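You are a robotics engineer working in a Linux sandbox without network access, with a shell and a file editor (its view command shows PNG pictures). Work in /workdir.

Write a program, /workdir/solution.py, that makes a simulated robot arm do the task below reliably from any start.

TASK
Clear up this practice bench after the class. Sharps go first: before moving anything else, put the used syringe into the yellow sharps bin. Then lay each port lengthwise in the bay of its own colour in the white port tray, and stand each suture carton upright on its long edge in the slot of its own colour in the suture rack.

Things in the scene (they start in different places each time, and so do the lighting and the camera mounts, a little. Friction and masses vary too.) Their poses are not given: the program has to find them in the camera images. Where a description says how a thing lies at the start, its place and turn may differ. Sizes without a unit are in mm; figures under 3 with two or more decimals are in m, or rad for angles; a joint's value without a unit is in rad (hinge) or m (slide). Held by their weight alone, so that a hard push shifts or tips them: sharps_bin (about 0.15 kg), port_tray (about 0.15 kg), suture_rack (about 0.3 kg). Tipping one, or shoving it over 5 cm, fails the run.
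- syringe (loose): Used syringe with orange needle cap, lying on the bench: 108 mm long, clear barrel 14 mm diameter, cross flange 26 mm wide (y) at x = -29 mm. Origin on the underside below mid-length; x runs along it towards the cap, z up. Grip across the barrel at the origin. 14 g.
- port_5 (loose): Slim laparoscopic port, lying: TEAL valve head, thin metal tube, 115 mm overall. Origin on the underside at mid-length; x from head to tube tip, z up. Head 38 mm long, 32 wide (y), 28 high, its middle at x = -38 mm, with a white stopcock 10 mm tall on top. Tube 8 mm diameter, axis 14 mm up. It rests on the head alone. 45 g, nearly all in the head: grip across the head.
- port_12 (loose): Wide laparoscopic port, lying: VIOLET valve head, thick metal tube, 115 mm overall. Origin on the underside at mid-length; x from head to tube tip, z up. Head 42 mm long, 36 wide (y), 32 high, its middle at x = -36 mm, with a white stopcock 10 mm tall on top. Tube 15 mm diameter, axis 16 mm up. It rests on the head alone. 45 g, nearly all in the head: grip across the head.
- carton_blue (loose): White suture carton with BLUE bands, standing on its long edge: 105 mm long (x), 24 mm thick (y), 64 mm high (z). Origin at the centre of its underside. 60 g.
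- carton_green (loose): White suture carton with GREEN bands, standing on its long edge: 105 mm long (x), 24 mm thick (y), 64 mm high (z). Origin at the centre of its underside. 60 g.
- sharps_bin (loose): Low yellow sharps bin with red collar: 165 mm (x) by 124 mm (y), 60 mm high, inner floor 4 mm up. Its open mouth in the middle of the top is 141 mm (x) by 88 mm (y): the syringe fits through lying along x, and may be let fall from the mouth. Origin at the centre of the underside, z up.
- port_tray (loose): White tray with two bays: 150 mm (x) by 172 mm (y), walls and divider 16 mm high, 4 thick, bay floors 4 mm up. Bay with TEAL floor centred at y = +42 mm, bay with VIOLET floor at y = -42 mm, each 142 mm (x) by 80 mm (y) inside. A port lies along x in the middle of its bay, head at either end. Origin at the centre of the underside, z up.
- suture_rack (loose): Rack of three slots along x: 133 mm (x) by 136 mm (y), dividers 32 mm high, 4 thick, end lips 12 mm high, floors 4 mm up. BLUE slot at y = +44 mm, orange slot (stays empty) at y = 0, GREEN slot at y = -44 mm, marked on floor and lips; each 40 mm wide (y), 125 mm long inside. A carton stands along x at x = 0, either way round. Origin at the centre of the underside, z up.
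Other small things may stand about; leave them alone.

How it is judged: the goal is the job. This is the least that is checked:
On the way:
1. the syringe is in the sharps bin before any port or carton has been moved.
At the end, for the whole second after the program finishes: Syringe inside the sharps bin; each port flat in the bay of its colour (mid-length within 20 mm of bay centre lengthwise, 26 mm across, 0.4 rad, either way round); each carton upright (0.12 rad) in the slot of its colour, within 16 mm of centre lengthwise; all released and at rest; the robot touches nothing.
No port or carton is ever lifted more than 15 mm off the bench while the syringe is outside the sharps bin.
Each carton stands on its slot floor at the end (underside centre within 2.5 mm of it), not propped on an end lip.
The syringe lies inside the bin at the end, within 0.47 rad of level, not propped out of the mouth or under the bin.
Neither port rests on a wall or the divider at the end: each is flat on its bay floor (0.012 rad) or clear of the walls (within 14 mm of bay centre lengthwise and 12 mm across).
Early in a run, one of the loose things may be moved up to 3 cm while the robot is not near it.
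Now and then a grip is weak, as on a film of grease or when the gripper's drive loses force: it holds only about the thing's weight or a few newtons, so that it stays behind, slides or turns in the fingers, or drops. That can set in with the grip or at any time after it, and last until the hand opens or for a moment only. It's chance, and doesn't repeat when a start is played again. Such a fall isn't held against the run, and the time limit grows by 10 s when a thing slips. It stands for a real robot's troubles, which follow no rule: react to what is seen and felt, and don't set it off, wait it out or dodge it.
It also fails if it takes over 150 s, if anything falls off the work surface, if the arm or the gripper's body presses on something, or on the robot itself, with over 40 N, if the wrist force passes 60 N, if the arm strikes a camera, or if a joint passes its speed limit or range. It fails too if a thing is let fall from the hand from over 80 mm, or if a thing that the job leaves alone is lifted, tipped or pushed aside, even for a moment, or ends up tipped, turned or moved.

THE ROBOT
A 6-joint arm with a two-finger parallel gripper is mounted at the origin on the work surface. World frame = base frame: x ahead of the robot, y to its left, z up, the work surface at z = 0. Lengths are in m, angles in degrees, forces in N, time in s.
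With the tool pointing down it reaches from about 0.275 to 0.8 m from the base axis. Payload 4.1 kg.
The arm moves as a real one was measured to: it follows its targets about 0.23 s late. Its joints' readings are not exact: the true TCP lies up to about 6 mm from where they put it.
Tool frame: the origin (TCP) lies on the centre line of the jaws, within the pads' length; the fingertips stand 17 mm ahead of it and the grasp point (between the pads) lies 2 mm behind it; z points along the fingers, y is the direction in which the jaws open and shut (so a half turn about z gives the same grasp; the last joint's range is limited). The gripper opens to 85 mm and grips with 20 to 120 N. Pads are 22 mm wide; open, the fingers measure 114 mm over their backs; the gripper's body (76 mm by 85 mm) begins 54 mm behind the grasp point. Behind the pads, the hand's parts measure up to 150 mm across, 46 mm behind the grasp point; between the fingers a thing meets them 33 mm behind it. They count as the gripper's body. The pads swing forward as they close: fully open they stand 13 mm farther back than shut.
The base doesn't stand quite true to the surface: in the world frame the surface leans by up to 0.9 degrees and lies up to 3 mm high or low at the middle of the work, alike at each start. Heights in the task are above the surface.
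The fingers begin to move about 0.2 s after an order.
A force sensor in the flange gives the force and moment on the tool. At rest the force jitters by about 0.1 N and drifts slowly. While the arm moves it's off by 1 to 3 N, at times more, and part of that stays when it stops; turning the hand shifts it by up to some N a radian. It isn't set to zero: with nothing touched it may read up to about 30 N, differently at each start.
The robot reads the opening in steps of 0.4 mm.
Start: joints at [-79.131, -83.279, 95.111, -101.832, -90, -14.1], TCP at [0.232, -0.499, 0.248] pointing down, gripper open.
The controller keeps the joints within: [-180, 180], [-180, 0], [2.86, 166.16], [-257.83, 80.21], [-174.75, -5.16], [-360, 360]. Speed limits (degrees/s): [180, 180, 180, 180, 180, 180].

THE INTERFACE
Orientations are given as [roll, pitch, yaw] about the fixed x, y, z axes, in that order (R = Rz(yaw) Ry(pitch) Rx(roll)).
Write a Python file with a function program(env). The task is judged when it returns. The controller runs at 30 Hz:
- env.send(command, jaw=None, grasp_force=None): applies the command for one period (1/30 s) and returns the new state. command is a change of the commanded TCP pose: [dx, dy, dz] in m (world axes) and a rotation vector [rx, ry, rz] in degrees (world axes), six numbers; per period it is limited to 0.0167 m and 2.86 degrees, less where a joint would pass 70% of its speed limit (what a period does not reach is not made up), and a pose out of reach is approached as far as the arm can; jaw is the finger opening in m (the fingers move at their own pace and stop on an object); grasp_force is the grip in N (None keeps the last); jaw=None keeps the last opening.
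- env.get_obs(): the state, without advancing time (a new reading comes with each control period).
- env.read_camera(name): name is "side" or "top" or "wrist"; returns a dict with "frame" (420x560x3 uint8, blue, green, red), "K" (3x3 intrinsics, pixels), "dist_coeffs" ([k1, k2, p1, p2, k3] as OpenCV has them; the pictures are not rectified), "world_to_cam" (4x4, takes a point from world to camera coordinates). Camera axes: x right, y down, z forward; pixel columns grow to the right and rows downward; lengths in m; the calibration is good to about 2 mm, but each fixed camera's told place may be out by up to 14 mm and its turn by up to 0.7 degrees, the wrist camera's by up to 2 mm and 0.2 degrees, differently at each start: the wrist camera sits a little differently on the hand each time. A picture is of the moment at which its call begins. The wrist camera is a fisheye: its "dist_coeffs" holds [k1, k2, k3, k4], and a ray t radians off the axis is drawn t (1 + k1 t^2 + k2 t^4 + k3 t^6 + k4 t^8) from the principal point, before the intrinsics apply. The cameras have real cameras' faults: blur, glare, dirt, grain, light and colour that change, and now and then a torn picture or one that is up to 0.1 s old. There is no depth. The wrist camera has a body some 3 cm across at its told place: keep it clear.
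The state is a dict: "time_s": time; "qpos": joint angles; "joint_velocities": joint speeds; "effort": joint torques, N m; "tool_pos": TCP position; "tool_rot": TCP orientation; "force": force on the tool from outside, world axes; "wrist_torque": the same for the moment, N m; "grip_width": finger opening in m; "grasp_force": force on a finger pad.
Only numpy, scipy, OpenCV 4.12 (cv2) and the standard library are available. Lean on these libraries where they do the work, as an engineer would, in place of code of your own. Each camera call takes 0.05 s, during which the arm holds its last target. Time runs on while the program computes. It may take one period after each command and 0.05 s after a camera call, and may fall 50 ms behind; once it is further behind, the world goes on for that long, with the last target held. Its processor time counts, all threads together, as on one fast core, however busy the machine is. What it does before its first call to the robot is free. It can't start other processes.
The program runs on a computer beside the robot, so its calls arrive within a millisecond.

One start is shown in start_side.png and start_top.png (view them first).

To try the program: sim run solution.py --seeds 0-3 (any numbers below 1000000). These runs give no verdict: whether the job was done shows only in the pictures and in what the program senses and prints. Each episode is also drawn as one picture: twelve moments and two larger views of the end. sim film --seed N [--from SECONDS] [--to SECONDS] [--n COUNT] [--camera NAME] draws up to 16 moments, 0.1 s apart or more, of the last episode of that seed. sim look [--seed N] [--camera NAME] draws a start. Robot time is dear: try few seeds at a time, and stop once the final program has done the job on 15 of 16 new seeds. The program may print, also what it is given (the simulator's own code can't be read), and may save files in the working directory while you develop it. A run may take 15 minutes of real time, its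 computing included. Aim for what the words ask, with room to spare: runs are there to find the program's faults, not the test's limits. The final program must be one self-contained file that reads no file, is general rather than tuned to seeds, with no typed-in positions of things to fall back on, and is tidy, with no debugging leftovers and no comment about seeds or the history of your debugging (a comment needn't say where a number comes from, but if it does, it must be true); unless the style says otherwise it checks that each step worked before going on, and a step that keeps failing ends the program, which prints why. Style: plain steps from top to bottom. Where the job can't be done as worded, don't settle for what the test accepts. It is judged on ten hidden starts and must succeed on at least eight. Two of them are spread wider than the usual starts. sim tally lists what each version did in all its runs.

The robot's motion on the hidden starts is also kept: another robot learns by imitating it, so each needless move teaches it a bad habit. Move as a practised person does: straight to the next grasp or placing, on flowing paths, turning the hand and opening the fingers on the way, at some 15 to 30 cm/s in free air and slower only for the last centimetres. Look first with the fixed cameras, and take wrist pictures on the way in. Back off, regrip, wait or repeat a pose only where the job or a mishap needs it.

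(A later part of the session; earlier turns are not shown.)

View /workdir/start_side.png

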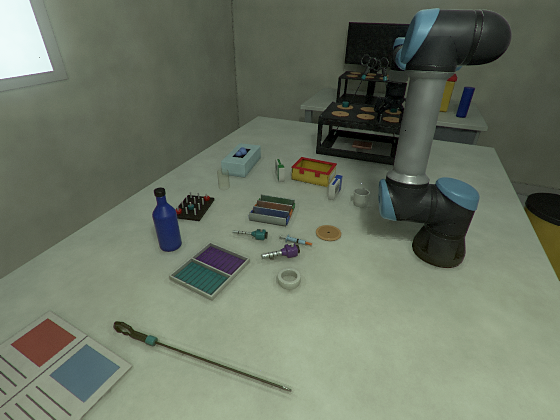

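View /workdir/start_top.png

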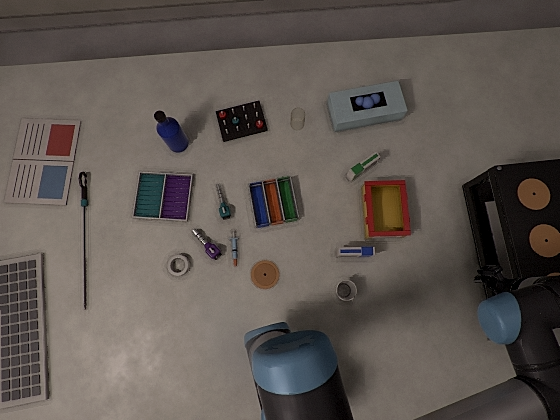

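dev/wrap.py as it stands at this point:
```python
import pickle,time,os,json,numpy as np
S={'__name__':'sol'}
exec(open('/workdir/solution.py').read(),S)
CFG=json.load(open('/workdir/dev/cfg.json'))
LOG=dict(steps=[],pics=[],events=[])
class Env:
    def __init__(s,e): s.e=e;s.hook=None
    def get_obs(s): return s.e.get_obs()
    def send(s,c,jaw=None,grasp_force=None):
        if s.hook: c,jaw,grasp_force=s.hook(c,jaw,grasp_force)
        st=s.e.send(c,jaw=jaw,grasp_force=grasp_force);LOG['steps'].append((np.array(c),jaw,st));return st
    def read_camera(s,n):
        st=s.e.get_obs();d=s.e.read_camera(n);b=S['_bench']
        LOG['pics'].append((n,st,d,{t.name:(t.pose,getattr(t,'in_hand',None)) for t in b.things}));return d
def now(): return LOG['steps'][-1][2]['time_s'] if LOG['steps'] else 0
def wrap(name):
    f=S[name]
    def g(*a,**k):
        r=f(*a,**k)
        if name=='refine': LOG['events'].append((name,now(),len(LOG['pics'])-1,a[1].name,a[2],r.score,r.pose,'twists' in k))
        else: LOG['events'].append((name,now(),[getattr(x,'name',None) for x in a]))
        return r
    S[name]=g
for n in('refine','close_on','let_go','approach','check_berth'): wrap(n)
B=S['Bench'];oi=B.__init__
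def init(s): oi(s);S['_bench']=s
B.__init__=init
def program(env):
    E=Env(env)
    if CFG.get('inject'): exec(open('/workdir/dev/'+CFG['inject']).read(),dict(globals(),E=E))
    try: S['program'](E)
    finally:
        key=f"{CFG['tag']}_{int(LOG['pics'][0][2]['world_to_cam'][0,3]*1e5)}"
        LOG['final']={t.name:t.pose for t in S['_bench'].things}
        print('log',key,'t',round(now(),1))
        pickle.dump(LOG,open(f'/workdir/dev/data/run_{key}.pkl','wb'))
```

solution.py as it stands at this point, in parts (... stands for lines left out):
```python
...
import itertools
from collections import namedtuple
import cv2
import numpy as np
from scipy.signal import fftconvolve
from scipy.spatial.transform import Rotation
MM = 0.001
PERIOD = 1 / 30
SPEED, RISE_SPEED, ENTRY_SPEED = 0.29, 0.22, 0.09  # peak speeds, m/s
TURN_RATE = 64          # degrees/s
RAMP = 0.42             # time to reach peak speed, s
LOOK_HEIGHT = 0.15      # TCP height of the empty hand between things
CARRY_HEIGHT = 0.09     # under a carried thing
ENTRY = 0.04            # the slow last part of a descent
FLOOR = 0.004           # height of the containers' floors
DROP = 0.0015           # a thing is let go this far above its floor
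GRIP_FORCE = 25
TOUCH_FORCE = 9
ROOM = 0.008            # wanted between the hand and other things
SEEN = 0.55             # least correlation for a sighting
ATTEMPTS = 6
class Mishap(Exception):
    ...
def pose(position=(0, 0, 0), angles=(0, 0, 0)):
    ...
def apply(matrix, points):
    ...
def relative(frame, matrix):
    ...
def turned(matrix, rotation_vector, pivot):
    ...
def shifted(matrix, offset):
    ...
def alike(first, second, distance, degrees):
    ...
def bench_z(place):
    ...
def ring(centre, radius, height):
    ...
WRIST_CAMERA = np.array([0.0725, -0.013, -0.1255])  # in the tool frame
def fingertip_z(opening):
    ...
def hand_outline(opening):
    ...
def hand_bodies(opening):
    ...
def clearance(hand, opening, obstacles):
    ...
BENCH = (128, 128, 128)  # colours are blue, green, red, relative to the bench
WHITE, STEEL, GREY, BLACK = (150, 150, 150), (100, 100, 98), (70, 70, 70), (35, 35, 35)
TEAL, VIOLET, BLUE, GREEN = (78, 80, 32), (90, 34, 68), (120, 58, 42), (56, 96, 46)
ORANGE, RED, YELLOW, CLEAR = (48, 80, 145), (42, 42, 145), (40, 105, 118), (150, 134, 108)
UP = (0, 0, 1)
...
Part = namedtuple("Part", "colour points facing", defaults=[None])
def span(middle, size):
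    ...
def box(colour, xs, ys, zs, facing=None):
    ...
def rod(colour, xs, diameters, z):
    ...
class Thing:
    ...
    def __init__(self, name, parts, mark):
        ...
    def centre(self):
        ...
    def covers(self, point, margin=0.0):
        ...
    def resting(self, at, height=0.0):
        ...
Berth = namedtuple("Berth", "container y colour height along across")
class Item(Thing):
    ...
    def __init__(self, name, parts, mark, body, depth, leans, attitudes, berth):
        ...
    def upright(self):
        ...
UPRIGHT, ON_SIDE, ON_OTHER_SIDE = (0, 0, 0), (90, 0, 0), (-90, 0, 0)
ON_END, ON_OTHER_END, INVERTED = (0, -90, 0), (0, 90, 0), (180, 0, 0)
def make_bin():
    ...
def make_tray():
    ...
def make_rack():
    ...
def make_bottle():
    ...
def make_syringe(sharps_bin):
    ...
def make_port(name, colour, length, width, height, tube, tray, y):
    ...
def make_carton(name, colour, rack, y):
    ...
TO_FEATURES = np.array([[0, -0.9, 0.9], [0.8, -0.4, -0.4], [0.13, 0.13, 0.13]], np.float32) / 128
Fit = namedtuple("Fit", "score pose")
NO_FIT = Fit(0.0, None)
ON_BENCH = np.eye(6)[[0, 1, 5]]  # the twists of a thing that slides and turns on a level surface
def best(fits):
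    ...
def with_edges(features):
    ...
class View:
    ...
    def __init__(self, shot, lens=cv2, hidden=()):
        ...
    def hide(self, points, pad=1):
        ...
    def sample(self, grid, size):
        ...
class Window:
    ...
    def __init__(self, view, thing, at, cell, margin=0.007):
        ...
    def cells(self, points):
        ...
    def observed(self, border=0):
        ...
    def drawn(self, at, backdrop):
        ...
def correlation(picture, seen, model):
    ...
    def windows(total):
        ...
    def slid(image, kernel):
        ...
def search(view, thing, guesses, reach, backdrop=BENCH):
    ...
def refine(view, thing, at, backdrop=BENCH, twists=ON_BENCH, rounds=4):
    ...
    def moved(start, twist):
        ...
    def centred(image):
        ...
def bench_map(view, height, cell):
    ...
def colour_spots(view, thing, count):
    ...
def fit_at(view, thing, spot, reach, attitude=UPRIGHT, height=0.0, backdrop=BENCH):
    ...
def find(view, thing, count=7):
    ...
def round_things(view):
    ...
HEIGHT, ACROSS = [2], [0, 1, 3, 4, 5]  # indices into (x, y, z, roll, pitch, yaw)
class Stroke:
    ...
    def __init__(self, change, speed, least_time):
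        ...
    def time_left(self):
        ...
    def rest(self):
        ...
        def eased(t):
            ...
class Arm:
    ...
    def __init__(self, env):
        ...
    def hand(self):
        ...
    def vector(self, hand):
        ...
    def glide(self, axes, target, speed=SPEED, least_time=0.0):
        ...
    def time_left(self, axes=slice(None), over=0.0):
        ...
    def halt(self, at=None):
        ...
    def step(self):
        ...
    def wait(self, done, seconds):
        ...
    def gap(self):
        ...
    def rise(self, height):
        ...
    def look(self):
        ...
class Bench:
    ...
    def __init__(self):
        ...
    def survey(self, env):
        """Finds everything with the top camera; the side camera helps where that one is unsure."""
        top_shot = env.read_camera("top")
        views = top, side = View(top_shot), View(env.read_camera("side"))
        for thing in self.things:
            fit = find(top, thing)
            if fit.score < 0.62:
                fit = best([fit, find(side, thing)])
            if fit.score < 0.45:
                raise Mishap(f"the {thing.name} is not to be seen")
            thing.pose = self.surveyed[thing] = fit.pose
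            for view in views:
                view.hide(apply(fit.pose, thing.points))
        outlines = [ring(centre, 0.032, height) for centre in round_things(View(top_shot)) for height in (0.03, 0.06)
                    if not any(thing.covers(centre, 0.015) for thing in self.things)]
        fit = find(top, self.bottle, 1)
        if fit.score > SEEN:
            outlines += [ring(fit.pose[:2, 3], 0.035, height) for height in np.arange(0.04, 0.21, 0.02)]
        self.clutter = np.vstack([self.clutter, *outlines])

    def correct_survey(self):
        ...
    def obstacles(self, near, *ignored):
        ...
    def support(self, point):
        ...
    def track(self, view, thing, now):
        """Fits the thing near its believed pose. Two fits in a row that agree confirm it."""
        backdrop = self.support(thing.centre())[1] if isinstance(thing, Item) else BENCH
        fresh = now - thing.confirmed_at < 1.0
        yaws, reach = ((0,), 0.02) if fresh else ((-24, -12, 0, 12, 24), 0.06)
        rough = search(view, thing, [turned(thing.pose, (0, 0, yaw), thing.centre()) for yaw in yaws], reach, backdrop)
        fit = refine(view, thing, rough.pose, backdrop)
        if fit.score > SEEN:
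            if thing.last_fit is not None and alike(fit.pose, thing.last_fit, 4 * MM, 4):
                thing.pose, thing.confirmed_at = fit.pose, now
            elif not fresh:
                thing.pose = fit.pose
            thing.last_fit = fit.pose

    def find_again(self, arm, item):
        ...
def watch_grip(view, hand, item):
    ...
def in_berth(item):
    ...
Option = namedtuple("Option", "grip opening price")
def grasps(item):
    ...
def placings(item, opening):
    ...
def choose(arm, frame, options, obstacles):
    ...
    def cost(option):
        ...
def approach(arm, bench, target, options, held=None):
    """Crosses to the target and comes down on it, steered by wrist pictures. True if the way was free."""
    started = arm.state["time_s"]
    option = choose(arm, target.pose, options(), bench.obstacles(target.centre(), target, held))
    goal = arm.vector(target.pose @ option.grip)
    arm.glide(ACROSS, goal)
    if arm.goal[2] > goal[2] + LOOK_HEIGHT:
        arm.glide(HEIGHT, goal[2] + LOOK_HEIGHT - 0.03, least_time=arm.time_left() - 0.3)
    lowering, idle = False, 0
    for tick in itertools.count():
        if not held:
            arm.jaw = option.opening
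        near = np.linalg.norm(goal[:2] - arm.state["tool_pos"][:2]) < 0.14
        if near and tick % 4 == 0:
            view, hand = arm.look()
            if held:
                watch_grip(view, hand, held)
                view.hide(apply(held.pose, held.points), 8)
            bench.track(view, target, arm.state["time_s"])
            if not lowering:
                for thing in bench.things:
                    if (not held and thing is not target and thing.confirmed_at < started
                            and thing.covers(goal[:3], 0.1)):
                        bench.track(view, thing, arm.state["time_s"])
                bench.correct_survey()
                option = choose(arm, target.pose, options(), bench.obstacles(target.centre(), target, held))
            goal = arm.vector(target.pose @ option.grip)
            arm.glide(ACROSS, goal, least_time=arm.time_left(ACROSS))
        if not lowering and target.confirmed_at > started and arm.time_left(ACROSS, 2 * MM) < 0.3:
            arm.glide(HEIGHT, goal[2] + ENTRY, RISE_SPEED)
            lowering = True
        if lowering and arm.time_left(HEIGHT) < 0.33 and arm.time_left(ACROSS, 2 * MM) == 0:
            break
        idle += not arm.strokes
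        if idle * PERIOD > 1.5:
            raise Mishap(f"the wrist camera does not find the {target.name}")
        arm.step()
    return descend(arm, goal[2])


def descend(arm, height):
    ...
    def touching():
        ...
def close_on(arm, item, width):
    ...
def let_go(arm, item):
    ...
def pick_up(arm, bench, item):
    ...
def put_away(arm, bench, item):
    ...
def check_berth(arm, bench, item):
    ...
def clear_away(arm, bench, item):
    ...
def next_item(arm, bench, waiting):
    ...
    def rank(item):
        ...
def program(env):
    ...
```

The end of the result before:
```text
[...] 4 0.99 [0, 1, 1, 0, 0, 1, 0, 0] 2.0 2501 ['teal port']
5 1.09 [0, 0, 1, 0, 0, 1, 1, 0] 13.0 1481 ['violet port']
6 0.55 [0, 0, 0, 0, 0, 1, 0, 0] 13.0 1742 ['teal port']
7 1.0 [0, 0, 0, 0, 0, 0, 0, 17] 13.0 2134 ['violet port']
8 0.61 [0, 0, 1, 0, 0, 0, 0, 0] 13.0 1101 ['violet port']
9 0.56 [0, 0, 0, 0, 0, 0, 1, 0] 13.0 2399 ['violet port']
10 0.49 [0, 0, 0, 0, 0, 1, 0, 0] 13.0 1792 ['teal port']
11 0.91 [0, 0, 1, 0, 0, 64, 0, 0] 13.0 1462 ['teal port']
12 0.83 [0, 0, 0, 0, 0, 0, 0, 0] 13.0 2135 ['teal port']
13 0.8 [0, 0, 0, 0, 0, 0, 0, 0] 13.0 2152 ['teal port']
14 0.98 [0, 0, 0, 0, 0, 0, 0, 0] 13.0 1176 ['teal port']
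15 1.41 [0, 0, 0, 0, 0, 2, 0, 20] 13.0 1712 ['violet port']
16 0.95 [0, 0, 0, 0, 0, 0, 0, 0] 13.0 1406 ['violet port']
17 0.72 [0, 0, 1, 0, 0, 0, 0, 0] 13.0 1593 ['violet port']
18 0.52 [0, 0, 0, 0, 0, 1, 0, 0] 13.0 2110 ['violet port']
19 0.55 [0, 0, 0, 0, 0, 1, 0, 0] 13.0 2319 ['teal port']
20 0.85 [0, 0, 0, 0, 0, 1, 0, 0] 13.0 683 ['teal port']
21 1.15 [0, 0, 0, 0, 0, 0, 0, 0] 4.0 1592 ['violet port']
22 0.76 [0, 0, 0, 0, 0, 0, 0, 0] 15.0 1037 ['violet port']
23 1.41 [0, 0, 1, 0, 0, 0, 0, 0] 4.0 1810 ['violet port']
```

```bash
cd /workdir; python3 - <<'E'
s=open('solution.py').read()
old=s[s.index("        fresh = now - thing.confirmed_at"):s.index("        if fit.score > SEEN:\n            if thing.last_fit")]
new='''        fresh = now - thing.confirmed_at < 1.0
        yaws, reach = ((0,), 0.02) if fresh else ((-18, 0, 18), 0.06)
        mark = apply(thing.pose, thing.mark)
        rough = search(view, thing, [turned(thing.pose, (0, 0, yaw), mark) for yaw in yaws], reach, backdrop)
        if not fresh and isinstance(thing, Item) and rough.score > 0.3:
            mark = apply(rough.pose, thing.mark)
            guesses = [turned(rough.pose, (0, 0, yaw), mark) for yaw in range(0, 360, 15)]
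            rough = search(view, thing, guesses, 0.009, backdrop)
        fit = refine(view, thing, rough.pose, backdrop)
'''
s=s.replace(old,new)
open('solution.py','w').write(s)
E
cat > dev/show.py <<'E'
import sys,pickle,glob,os,numpy as np,cv2
from scipy.spatial.transform import Rotation as R
np.set_printoptions(precision=1,suppress=True,linewidth=200)
L=pickle.load(open(f'/workdir/dev/data/run_{sys.argv[1]}.pkl','rb'))
t0,t1=(float(sys.argv[2]),float(sys.argv[3])) if len(sys.argv)>2 else (0,999)
for e in L['events']:
    if not t0<=e[1]<=t1 or (e[0]=='refine' and e[2]<2): continue
    if e[0]=='refine':
        _,t,i,n,a,sc,p,tw=e;st=L['pics'][i][1]
        if p is None: print(f'{t:.2f} #{i} {n} none');continue
        if tw:
            d=np.linalg.solve(a,p);print(f'{t:.2f} #{i}     inhand {n} {sc:.2f}',d[:3,3]*1e3,R.from_matrix(d[:3,:3]).as_rotvec(degrees=True))
        else: print(f'{t:.2f} #{i} {n} {sc:.2f}',p[:3,3]*1e3,R.from_matrix(p[:3,:3]).as_euler('xyz',degrees=True),'tcp',st['tool_pos']*1e3)
    else: print(f'{e[1]:.2f} == {e[0]}',[x for x in e[2] if x])
E
cat > dev/plot.py <<'E'
import sys,pickle,numpy as np,cv2
L=pickle.load(open(f'/workdir/dev/data/run_{sys.argv[1]}.pkl','rb'));S=[s[2] for s in L['steps']]
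t=np.array([s['time_s'] for s in S]);P=np.array([s['tool_pos'] for s in S]);V=np.gradient(P,t,axis=0);F=np.array([s['force'] for s in S]);F-=F[0]
rows=[('speed 0-.35',[np.linalg.norm(V,axis=1),np.linalg.norm(V[:,:2],axis=1)],0,.35),('z 0-.25',[P[:,2]],0,.25),('yaw',[np.array([s['tool_rot'][2] for s in S])],-180,180),('width, pad force',[np.array([s['grip_width'] for s in S])*1e3,np.array([s['grasp_force'] for s in S])],0,90),('F +-25',list(F.T[::-1]),-25,25)]
W=1800;im=np.full((180*len(rows),W,3),255,np.uint8)
for k,(n,ys,a,b) in enumerate(rows):
    for s in range(int(t[-1])+1):
        x=int(s/t[-1]*W);cv2.line(im,(x,k*180),(x,k*180+175),(230,230,230))
        if k==0 and s%2==0:cv2.putText(im,str(s),(x,25),0,.4,(0,0,0))
    cv2.line(im,(0,k*180+175),(W,k*180+175),(0,0,0));cv2.putText(im,n,(5,k*180+12),0,.45,(0,0,0))
    for y,c in zip(ys,[(200,0,0),(0,0,220),(0,150,0)]): cv2.polylines(im,[np.c_[t/t[-1]*W,k*180+175-(y-a)/(b-a)*170].astype(np.int32)],False,c)
cv2.imwrite('/tmp/p.png',im)
E
sim run dev/wrap.py --seeds 1
```

```text
seed 1: stopped at 92.71 s: the program stopped with an error, or used up its computing time (92.71 s, 0.56 s of it while the program computed)
  peaks (forces smoothed over 0.04 s; joint_speed as a share of its limit): {'wrist_N': 9.69, 'joint_speed': 0.4}
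  printed:
    Traceback (most recent call last):
      File "/workdir/dev/wrap.py", line 36, in program
        pickle.dump(LOG,open(f'/workdir/dev/data/run_{key}.pkl','wb'))
        ~~~~~~~~~~~^^^^^^^^^^^^^^^^^^^^^^^^^^^^^^^^^^^^^^^^^^^^^^^^^^^
    OSError: [Errno 27] File too large
    The bench is clear.
    log a_930 t 92.7
seed 1 drawn, picture: /workdir/pics/film_29_1.png
1 run
```

View /workdir/pics/film_29_1.png

```bash
cd /workdir; ls -la dev/data/run*; python3 - <<'E'
s=open('dev/wrap.py').read()
s=s.replace("        pickle.dump(LOG","        for p in LOG['pics']: p[2]['frame']=cv2.imencode('.jpg',p[2]['frame'],[1,95])[1]\n        pickle.dump(LOG").replace("import pickle,","import cv2,pickle,")
open('dev/wrap.py','w').write(s)
E
sim film --seed 1 --from 0 --to 30 --n 16 --camera wrist
```

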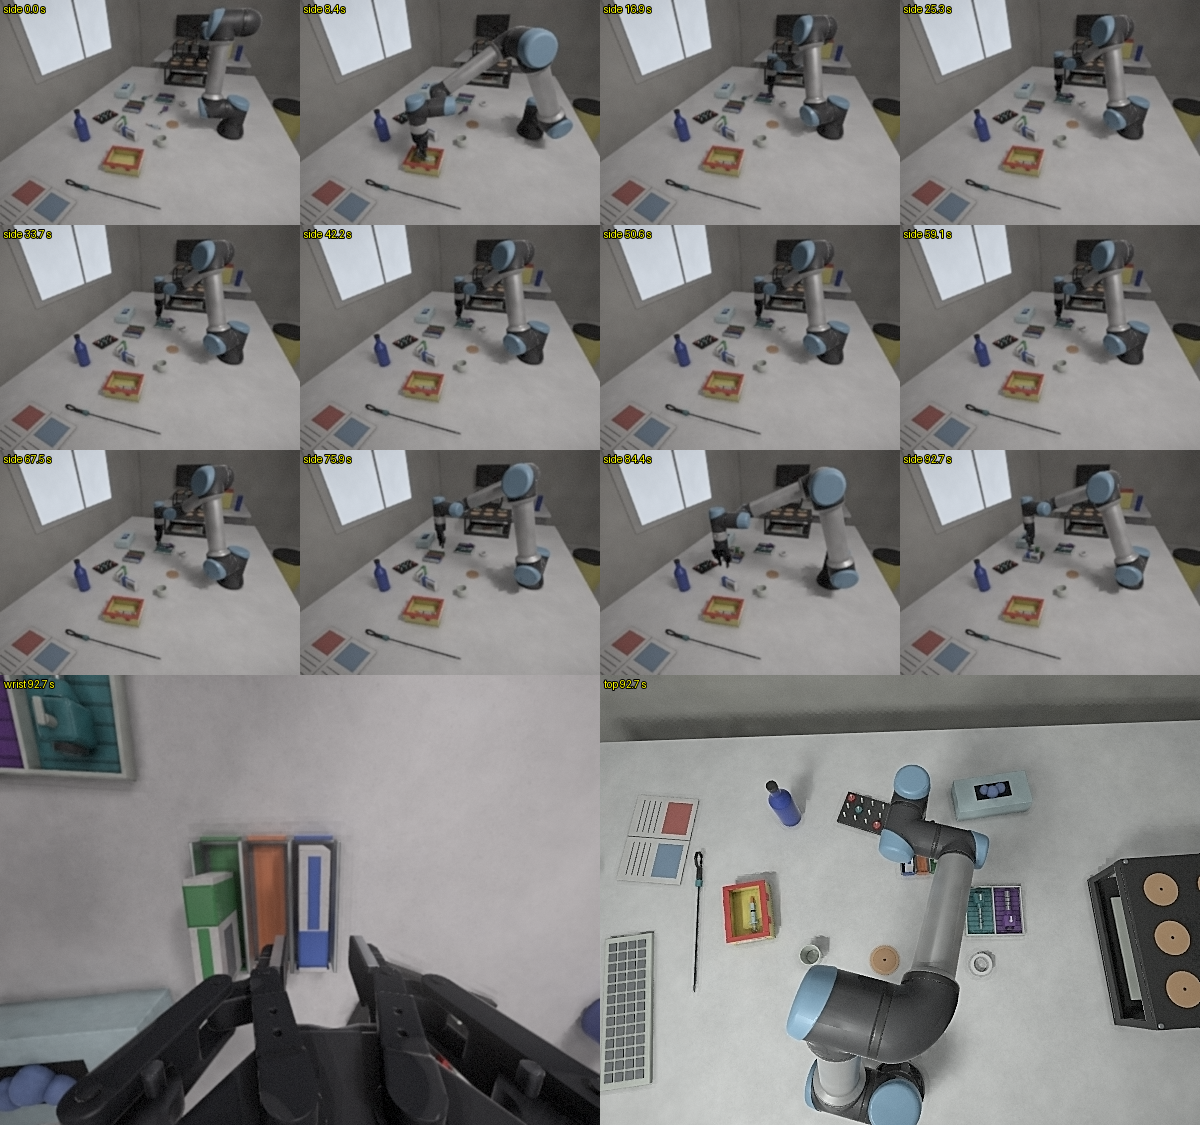

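```text
-rw-r--r-- 1 agent agent 67108864 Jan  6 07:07 dev/data/run_a_930.pkl
picture: /workdir/pics/part_0_1.png
```

```bash
cd /workdir; rm dev/data/run_a*; python3 - <<'E'
s=open('solution.py').read()
s=s.replace("""        idle += not arm.strokes
        if idle * PERIOD > 1.5:
""","""        if tick > patience:
""").replace("    lowering, idle = False, 0\n","    lowering, patience = False, (arm.time_left() + 3) / PERIOD\n")
open('solution.py','w').write(s)
E
sim run dev/wrap.py --seeds 1; python3 dev/show.py a_930; python3 dev/plot.py a_930
```

View /tmp/p.png

```text
seed 1: stopped at 28.80 s: the arm or the gripper's body pressed on something with over 40 N (arm wrist1 on table_c0) (28.8 s, 1.67 s of it while the program computed)
  peaks (forces smoothed over 0.04 s; joint_speed as a share of its limit): {'wrist_N': 13.29, 'joint_speed': 0.55}
  printed:
    14.3 s, violet port: it slipped out of the fingers
    20.6 s, violet port: the fingers closed to 45 mm instead of 36
    log a_930 t 28.7
seed 1 drawn, picture: /workdir/pics/film_30_1.png
1 run
2.85 #2 syringe 0.68 [465.6  87.1   5.8] [  0.    0.  -11.7] tcp [416.4  -1.1 151.9]
3.03 #3 syringe 0.74 [465.7  87.1   5.8] [  0.    0.  -11.2] tcp [432.2  43.6 147.3]
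3.22 #4 syringe 0.77 [465.9  87.2   5.8] [  0.    0.  -10.8] tcp [446.1  73.6 145.9]
3.40 #5 syringe 0.74 [468.   87.5   5.8] [  0.    0.  -11.3] tcp [458.6  84.4 143.5]
3.58 #6 syringe 0.76 [465.2  87.1   5.8] [  0.    0.  -10.5] tcp [464.2  86.6 132.6]
3.77 #7 syringe 0.78 [465.8  87.1   5.8] [  0.    0.  -10.7] tcp [466.7  87.2 111.7]
3.95 #8 syringe 0.76 [465.8  86.9   5.8] [  0.    0.  -10.5] tcp [466.7  87.2  88.4]
4.97 == approach ['syringe']
5.33 == close_on ['syringe']
7.07 #9     inhand syringe 0.67 [-5.5 -0.  -7.7] [-0.   6.3 -0. ]
7.07 #9 sharps bin 0.80 [502.7 418.1   7.6] [ 0.   0.  10.2] tcp [483.2 307.3 115.8]
7.25 #10     inhand syringe 0.34 [-5.7  0.  -7.2] [-0.   9.7 -0. ]
7.25 #10 sharps bin 0.82 [502.9 419.2   7.6] [0.  0.  9.4] tcp [486.2 355.1 115.7]
7.43 #11     inhand syringe 0.36 [-2.2 -0.  -4.5] [-0.   5.4 -0. ]
7.43 #11 sharps bin 0.84 [502.8 420.7   7.6] [0.  0.  8.5] tcp [490.3 391.3 115.5]
7.62 #12     inhand syringe 0.49 [-3.8  0.  -5.2] [-0.   7.7  0. ]
7.62 #12 sharps bin 0.88 [502.7 421.5   7.6] [0. 0. 8.] tcp [496.7 411.  112.1]
8.67 == approach ['sharps bin']
8.90 == let_go ['syringe']
9.43 #13 syringe 0.85 [503.3 415.8  11.4] [-0.   0.   7.2] tcp [502.9 421.5  91.3]
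9.43 == check_berth ['syringe']
11.35 #14 violet port 0.71 [445.8 -96.7   6.1] [ 0.   0.  73.3] tcp [444.8  10.  150.2]
11.35 #14 port tray none
11.53 #15 violet port 0.77 [ 446.8 -102.7    6.1] [ 0.  0. 73.] tcp [437.7 -37.  150.1]
11.53 #15 port tray none
11.72 #16 violet port 0.74 [ 446.1 -104.8    6.1] [ 0.   0.  72.2] tcp [433.4 -77.4 150. ]
11.72 #16 port tray none
11.95 #17 violet port 0.72 [ 446.2 -105.1    6.1] [ 0.   0.  71.2] tcp [ 433.4 -115.4  150. ]
12.13 #18 violet port 0.71 [ 446.4 -105.5    6.1] [ 0.   0.  70.1] tcp [ 434.8 -132.   147.9]
12.32 #19 violet port 0.70 [ 446.5 -105.7    6.1] [ 0.   0.  69.8] tcp [ 434.9 -138.   137.1]
13.37 == approach ['violet port']
13.73 == close_on ['violet port']
15.43 #20 violet port 0.70 [ 448.9 -106.5    6.4] [ 0.   0.  61.9] tcp [ 433.9 -140.   189.1]
15.43 #20 violet port 0.64 [435.9 -99.1  24.4] [90.  -0.  60.9] tcp [ 433.9 -140.   189.1]
15.43 #20 violet port 0.65 [ 463.8 -114.6   24.4] [-90.    0.   61.1] tcp [ 433.9 -140.   189.1]
15.43 #20 violet port 0.71 [ 449.3 -139.3   63.5] [-15.3 -90.    0. ] tcp [ 433.9 -140.   189.1]
15.43 #20 violet port 0.70 [ 448.3 -107.3    6.3] [ 0.   0.  61.8] tcp [ 433.9 -140.   189.1]
15.43 #20 violet port 0.64 [436.  -98.8  24.3] [90.   0.  60.9] tcp [ 433.9 -140.   189.1]
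15.43 #20 violet port 0.65 [ 463.9 -114.2   24.3] [-90.    0.   61.2] tcp [ 433.9 -140.   189.1]
15.43 #20 violet port 0.71 [ 449.4 -138.8   63.4] [-17.2 -90.    0. ] tcp [ 433.9 -140.   189.1]
15.43 #20 violet port 0.28 [233.3  62.1   4. ] [ 0.   0.  59.7] tcp [ 433.9 -140.   189.1]
15.43 #20 violet port 0.28 [222.9  67.9  22. ] [90.   0.  60.3] tcp [ 433.9 -140.   189.1]
15.43 #20 violet port 0.29 [250.7  51.9  22. ] [-90.    0.   59.8] tcp [ 433.9 -140.   189.1]
15.43 #20 violet port 0.26 [212.3  21.9  61.2] [178.9 -90.    0. ] tcp [ 433.9 -140.   189.1]
15.43 #21 violet port 0.71 [ 449.3 -138.5   63.4] [-18.1 -90.    0. ] tcp [ 433.9 -139.9  190. ]
15.43 #21 port tray none
16.22 #22 violet port 0.72 [ 448.5 -140.4   63.4] [-18.7 -90.    0. ] tcp [ 433.9 -139.9  190. ]
16.22 #22 port tray none
16.40 #23 violet port 0.72 [ 448.7 -140.    63.4] [-19.2 -90.    0. ] tcp [ 433.9 -139.9  190. ]
16.40 #23 port tray none
16.58 #24 violet port 0.72 [ 449.  -139.6   63.4] [-20.1 -90.    0. ] tcp [ 433.9 -139.7  190. ]
16.58 #24 port tray none
16.77 #25 violet port 0.72 [ 449.5 -139.2   63.4] [-20. -90.   0.] tcp [ 433.8 -139.3  190. ]
16.77 #25 port tray 0.60 [ 482.8 -310.5    7.3] [ 0.   0.  -1.3] tcp [ 433.8 -139.3  190. ]
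16.95 #26 violet port 0.71 [ 449.3 -141.    63.4] [-19.6 -90.    0. ] tcp [ 433.8 -138.8  190. ]
16.95 #26 port tray 0.70 [ 484.5 -311.2    7.3] [ 0.   0.  -1.6] tcp [ 433.8 -138.8  190. ]
17.13 #27 violet port 0.71 [ 449.8 -140.5   63.4] [-20. -90.   0.] tcp [ 433.8 -138.3  190. ]
17.32 #28 violet port 0.68 [ 450.3 -140.2   63.4] [-20.9 -90.    0. ] tcp [ 433.9 -137.8  190. ]
17.50 #29 violet port 0.66 [ 450.3 -140.6   63.4] [-24. -90.   0.] tcp [ 434.  -137.3  190. ]
17.68 #30 violet port 0.66 [ 449.4 -142.9   63.4] [-26. -90.   0.] tcp [ 434.1 -136.8  190. ]
17.87 #31 violet port 0.65 [ 449.5 -143.2   63.4] [-29.2 -90.    0. ] tcp [ 434.4 -136.2  190. ]
18.05 #32 violet port 0.64 [ 449.5 -143.9   63.4] [-33.4 -90.    0. ] tcp [ 434.6 -135.8  190. ]
18.23 #33 violet port 0.63 [ 449.8 -143.9   63.4] [-32.6 -90.    0. ] tcp [ 434.8 -135.5  190. ]
18.42 #34 violet port 0.63 [ 450.2 -144.4   63.4] [-35.6 -90.    0. ] tcp [ 435.2 -135.4  189.1]
18.60 #35 violet port 0.64 [ 448.9 -146.8   63.4] [-39.4 -90.    0. ] tcp [ 435.8 -135.4  181.4]
18.78 #36 violet port 0.64 [ 449.5 -146.9   63.4] [-41.1 -90.    0. ] tcp [ 436.7 -135.5  162.6]
18.97 #37 violet port 0.63 [ 449.5 -147.9   63.4] [-45.7 -90.    0. ] tcp [ 437.2 -135.9  136.3]
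20.05 == approach ['violet port']
22.05 #38 violet port 0.62 [477.  -82.    6.3] [  0.    0.  117.8] tcp [ 437.5 -136.4  189. ]
22.05 #38 violet port 0.71 [463.6 -89.5  24.3] [ 90.    0.  118.5] tcp [ 437.5 -136.4  189. ]
22.05 #38 violet port 0.71 [491.5 -74.3  24.3] [-90.    0.  118.7] tcp [ 437.5 -136.4  189. ]
22.05 #38 violet port 0.54 [ 474.9 -111.9   63.4] [-161.2  -90.     0. ] tcp [ 437.5 -136.4  189. ]
22.05 #38 violet port 0.62 [477.2 -81.5   7. ] [  0.    0.  118.1] tcp [ 437.5 -136.4  189. ]
22.05 #38 violet port 0.70 [462.4 -89.7  25. ] [ 90.    0.  118.7] tcp [ 437.5 -136.4  189. ]
22.05 #38 violet port 0.71 [490.6 -74.3  25. ] [-90.   -0.  118.7] tcp [ 437.5 -136.4  189. ]
22.05 #38 violet port 0.56 [ 475.4 -113.8   64.1] [-153.8  -90.     0. ] tcp [ 437.5 -136.4  189. ]
22.05 #38 violet port 0.23 [ 605.7 -115.9    8.4] [ 0.   0.  96.3] tcp [ 437.5 -136.4  189. ]
22.05 #38 violet port 0.16 [ 580.8 -160.    26.4] [90.  -0.  84.2] tcp [ 437.5 -136.4  189. ]
22.05 #38 violet port 0.20 [ 621.6 -113.5   26.4] [-90.    0.   97.8] tcp [ 437.5 -136.4  189. ]
22.05 #38 violet port 0.19 [ 541.8 -236.9   65.5] [-90.1 -90.    0. ] tcp [ 437.5 -136.4  189. ]
22.05 #39 violet port 0.73 [492.3 -74.4  24.3] [-90.    0.  117.8] tcp [ 437.4 -136.4  190. ]
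22.87 #40 violet port 0.73 [492.5 -74.4  24.3] [-90.    0.  117.7] tcp [ 437.5 -136.4  189.9]
23.05 #41 violet port 0.73 [492.6 -74.3  24.3] [-90.    0.  117.8] tcp [ 439.5 -135.8  185.9]
23.23 #42 violet port 0.78 [493.1 -74.2  24.3] [-90.    0.  116.8] tcp [ 448.6 -132.3  172.7]
23.42 #43 violet port 0.78 [493.4 -73.9  24.3] [-90.    0.  116.5] tcp [ 465.3 -125.9  162.4]
23.60 #44 violet port 0.68 [493.6 -73.9  24.3] [-90.    0.  116.6] tcp [ 482.2 -119.4  158.1]
23.78 #45 violet port 0.67 [493.5 -73.9  24.3] [-90.    0.  117.2] tcp [ 491.7 -115.5  149.3]
24.90 == approach ['violet port']
25.53 == close_on ['violet port']
27.27 #46     inhand violet port 0.46 [0.8 3.5 0. ] [-0.   0.  -0.9]
27.27 #46 port tray 0.90 [ 486.9 -308.     7.3] [ 0.  0. -2.] tcp [ 505.9 -216.5  126.4]
27.45 #47     inhand violet port 0.40 [2.4 5.  0. ] [-0.   0.  -0.9]
27.45 #47 port tray 0.92 [ 485.4 -308.3    7.3] [ 0.  0. -2.] tcp [ 509.1 -238.6  126.5]
27.63 #48     inhand violet port 0.42 [3.4 3.8 0. ] [ 0. -0. -6.]
27.63 #48 port tray 0.91 [ 484.5 -308.1    7.3] [ 0.   0.  -2.3] tcp [ 512.4 -257.5  126.6]
27.82 #49     inhand violet port 0.34 [2.6 2.6 0. ] [ 0.  -0.  -5.3]
27.82 #49 port tray 0.91 [ 485.8 -307.7    7.3] [ 0.   0.  -2.9] tcp [ 516.1 -275.   126.3]
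28.00 #50     inhand violet port 0.25 [1.6 1.3 0. ] [-0.  -0.  -3.2]
28.00 #50 port tray 0.92 [ 484.5 -307.     7.3] [ 0.   0.  -2.8] tcp [ 519.  -288.4  126.5]
28.18 #51     inhand violet port 0.32 [-0.2 -0.9 -0. ] [-0.  -0.  -1.7]
28.18 #51 port tray 0.89 [ 485.8 -310.3    7.3] [ 0.   0.  -2.6] tcp [ 521.3 -298.7  127.2]
28.37 #52     inhand violet port 0.45 [ 1.3  2.5 -0. ] [-0.   0.   3.5]
28.37 #52 port tray 0.78 [ 484.3 -306.2    7.3] [ 0.   0.  -2.9] tcp [ 523.1 -307.1  127.9]
28.55 #53     inhand violet port 0.53 [1.2 1.3 0. ] [ 0.   0.  -0.8]
28.55 #53 port tray 0.71 [ 484.5 -305.7    7.3] [ 0.  0. -3.] tcp [ 523.7 -314.4  124.3]
28.73 #54     inhand violet port 0.52 [2.5 1.5 0. ] [ 0.   0.  -1.8]
28.73 #54 port tray none
<sys>:0: UserWarning: Gimbal lock detected. Setting third angle to zero since it is not possible to uniquely determine all angles.
```

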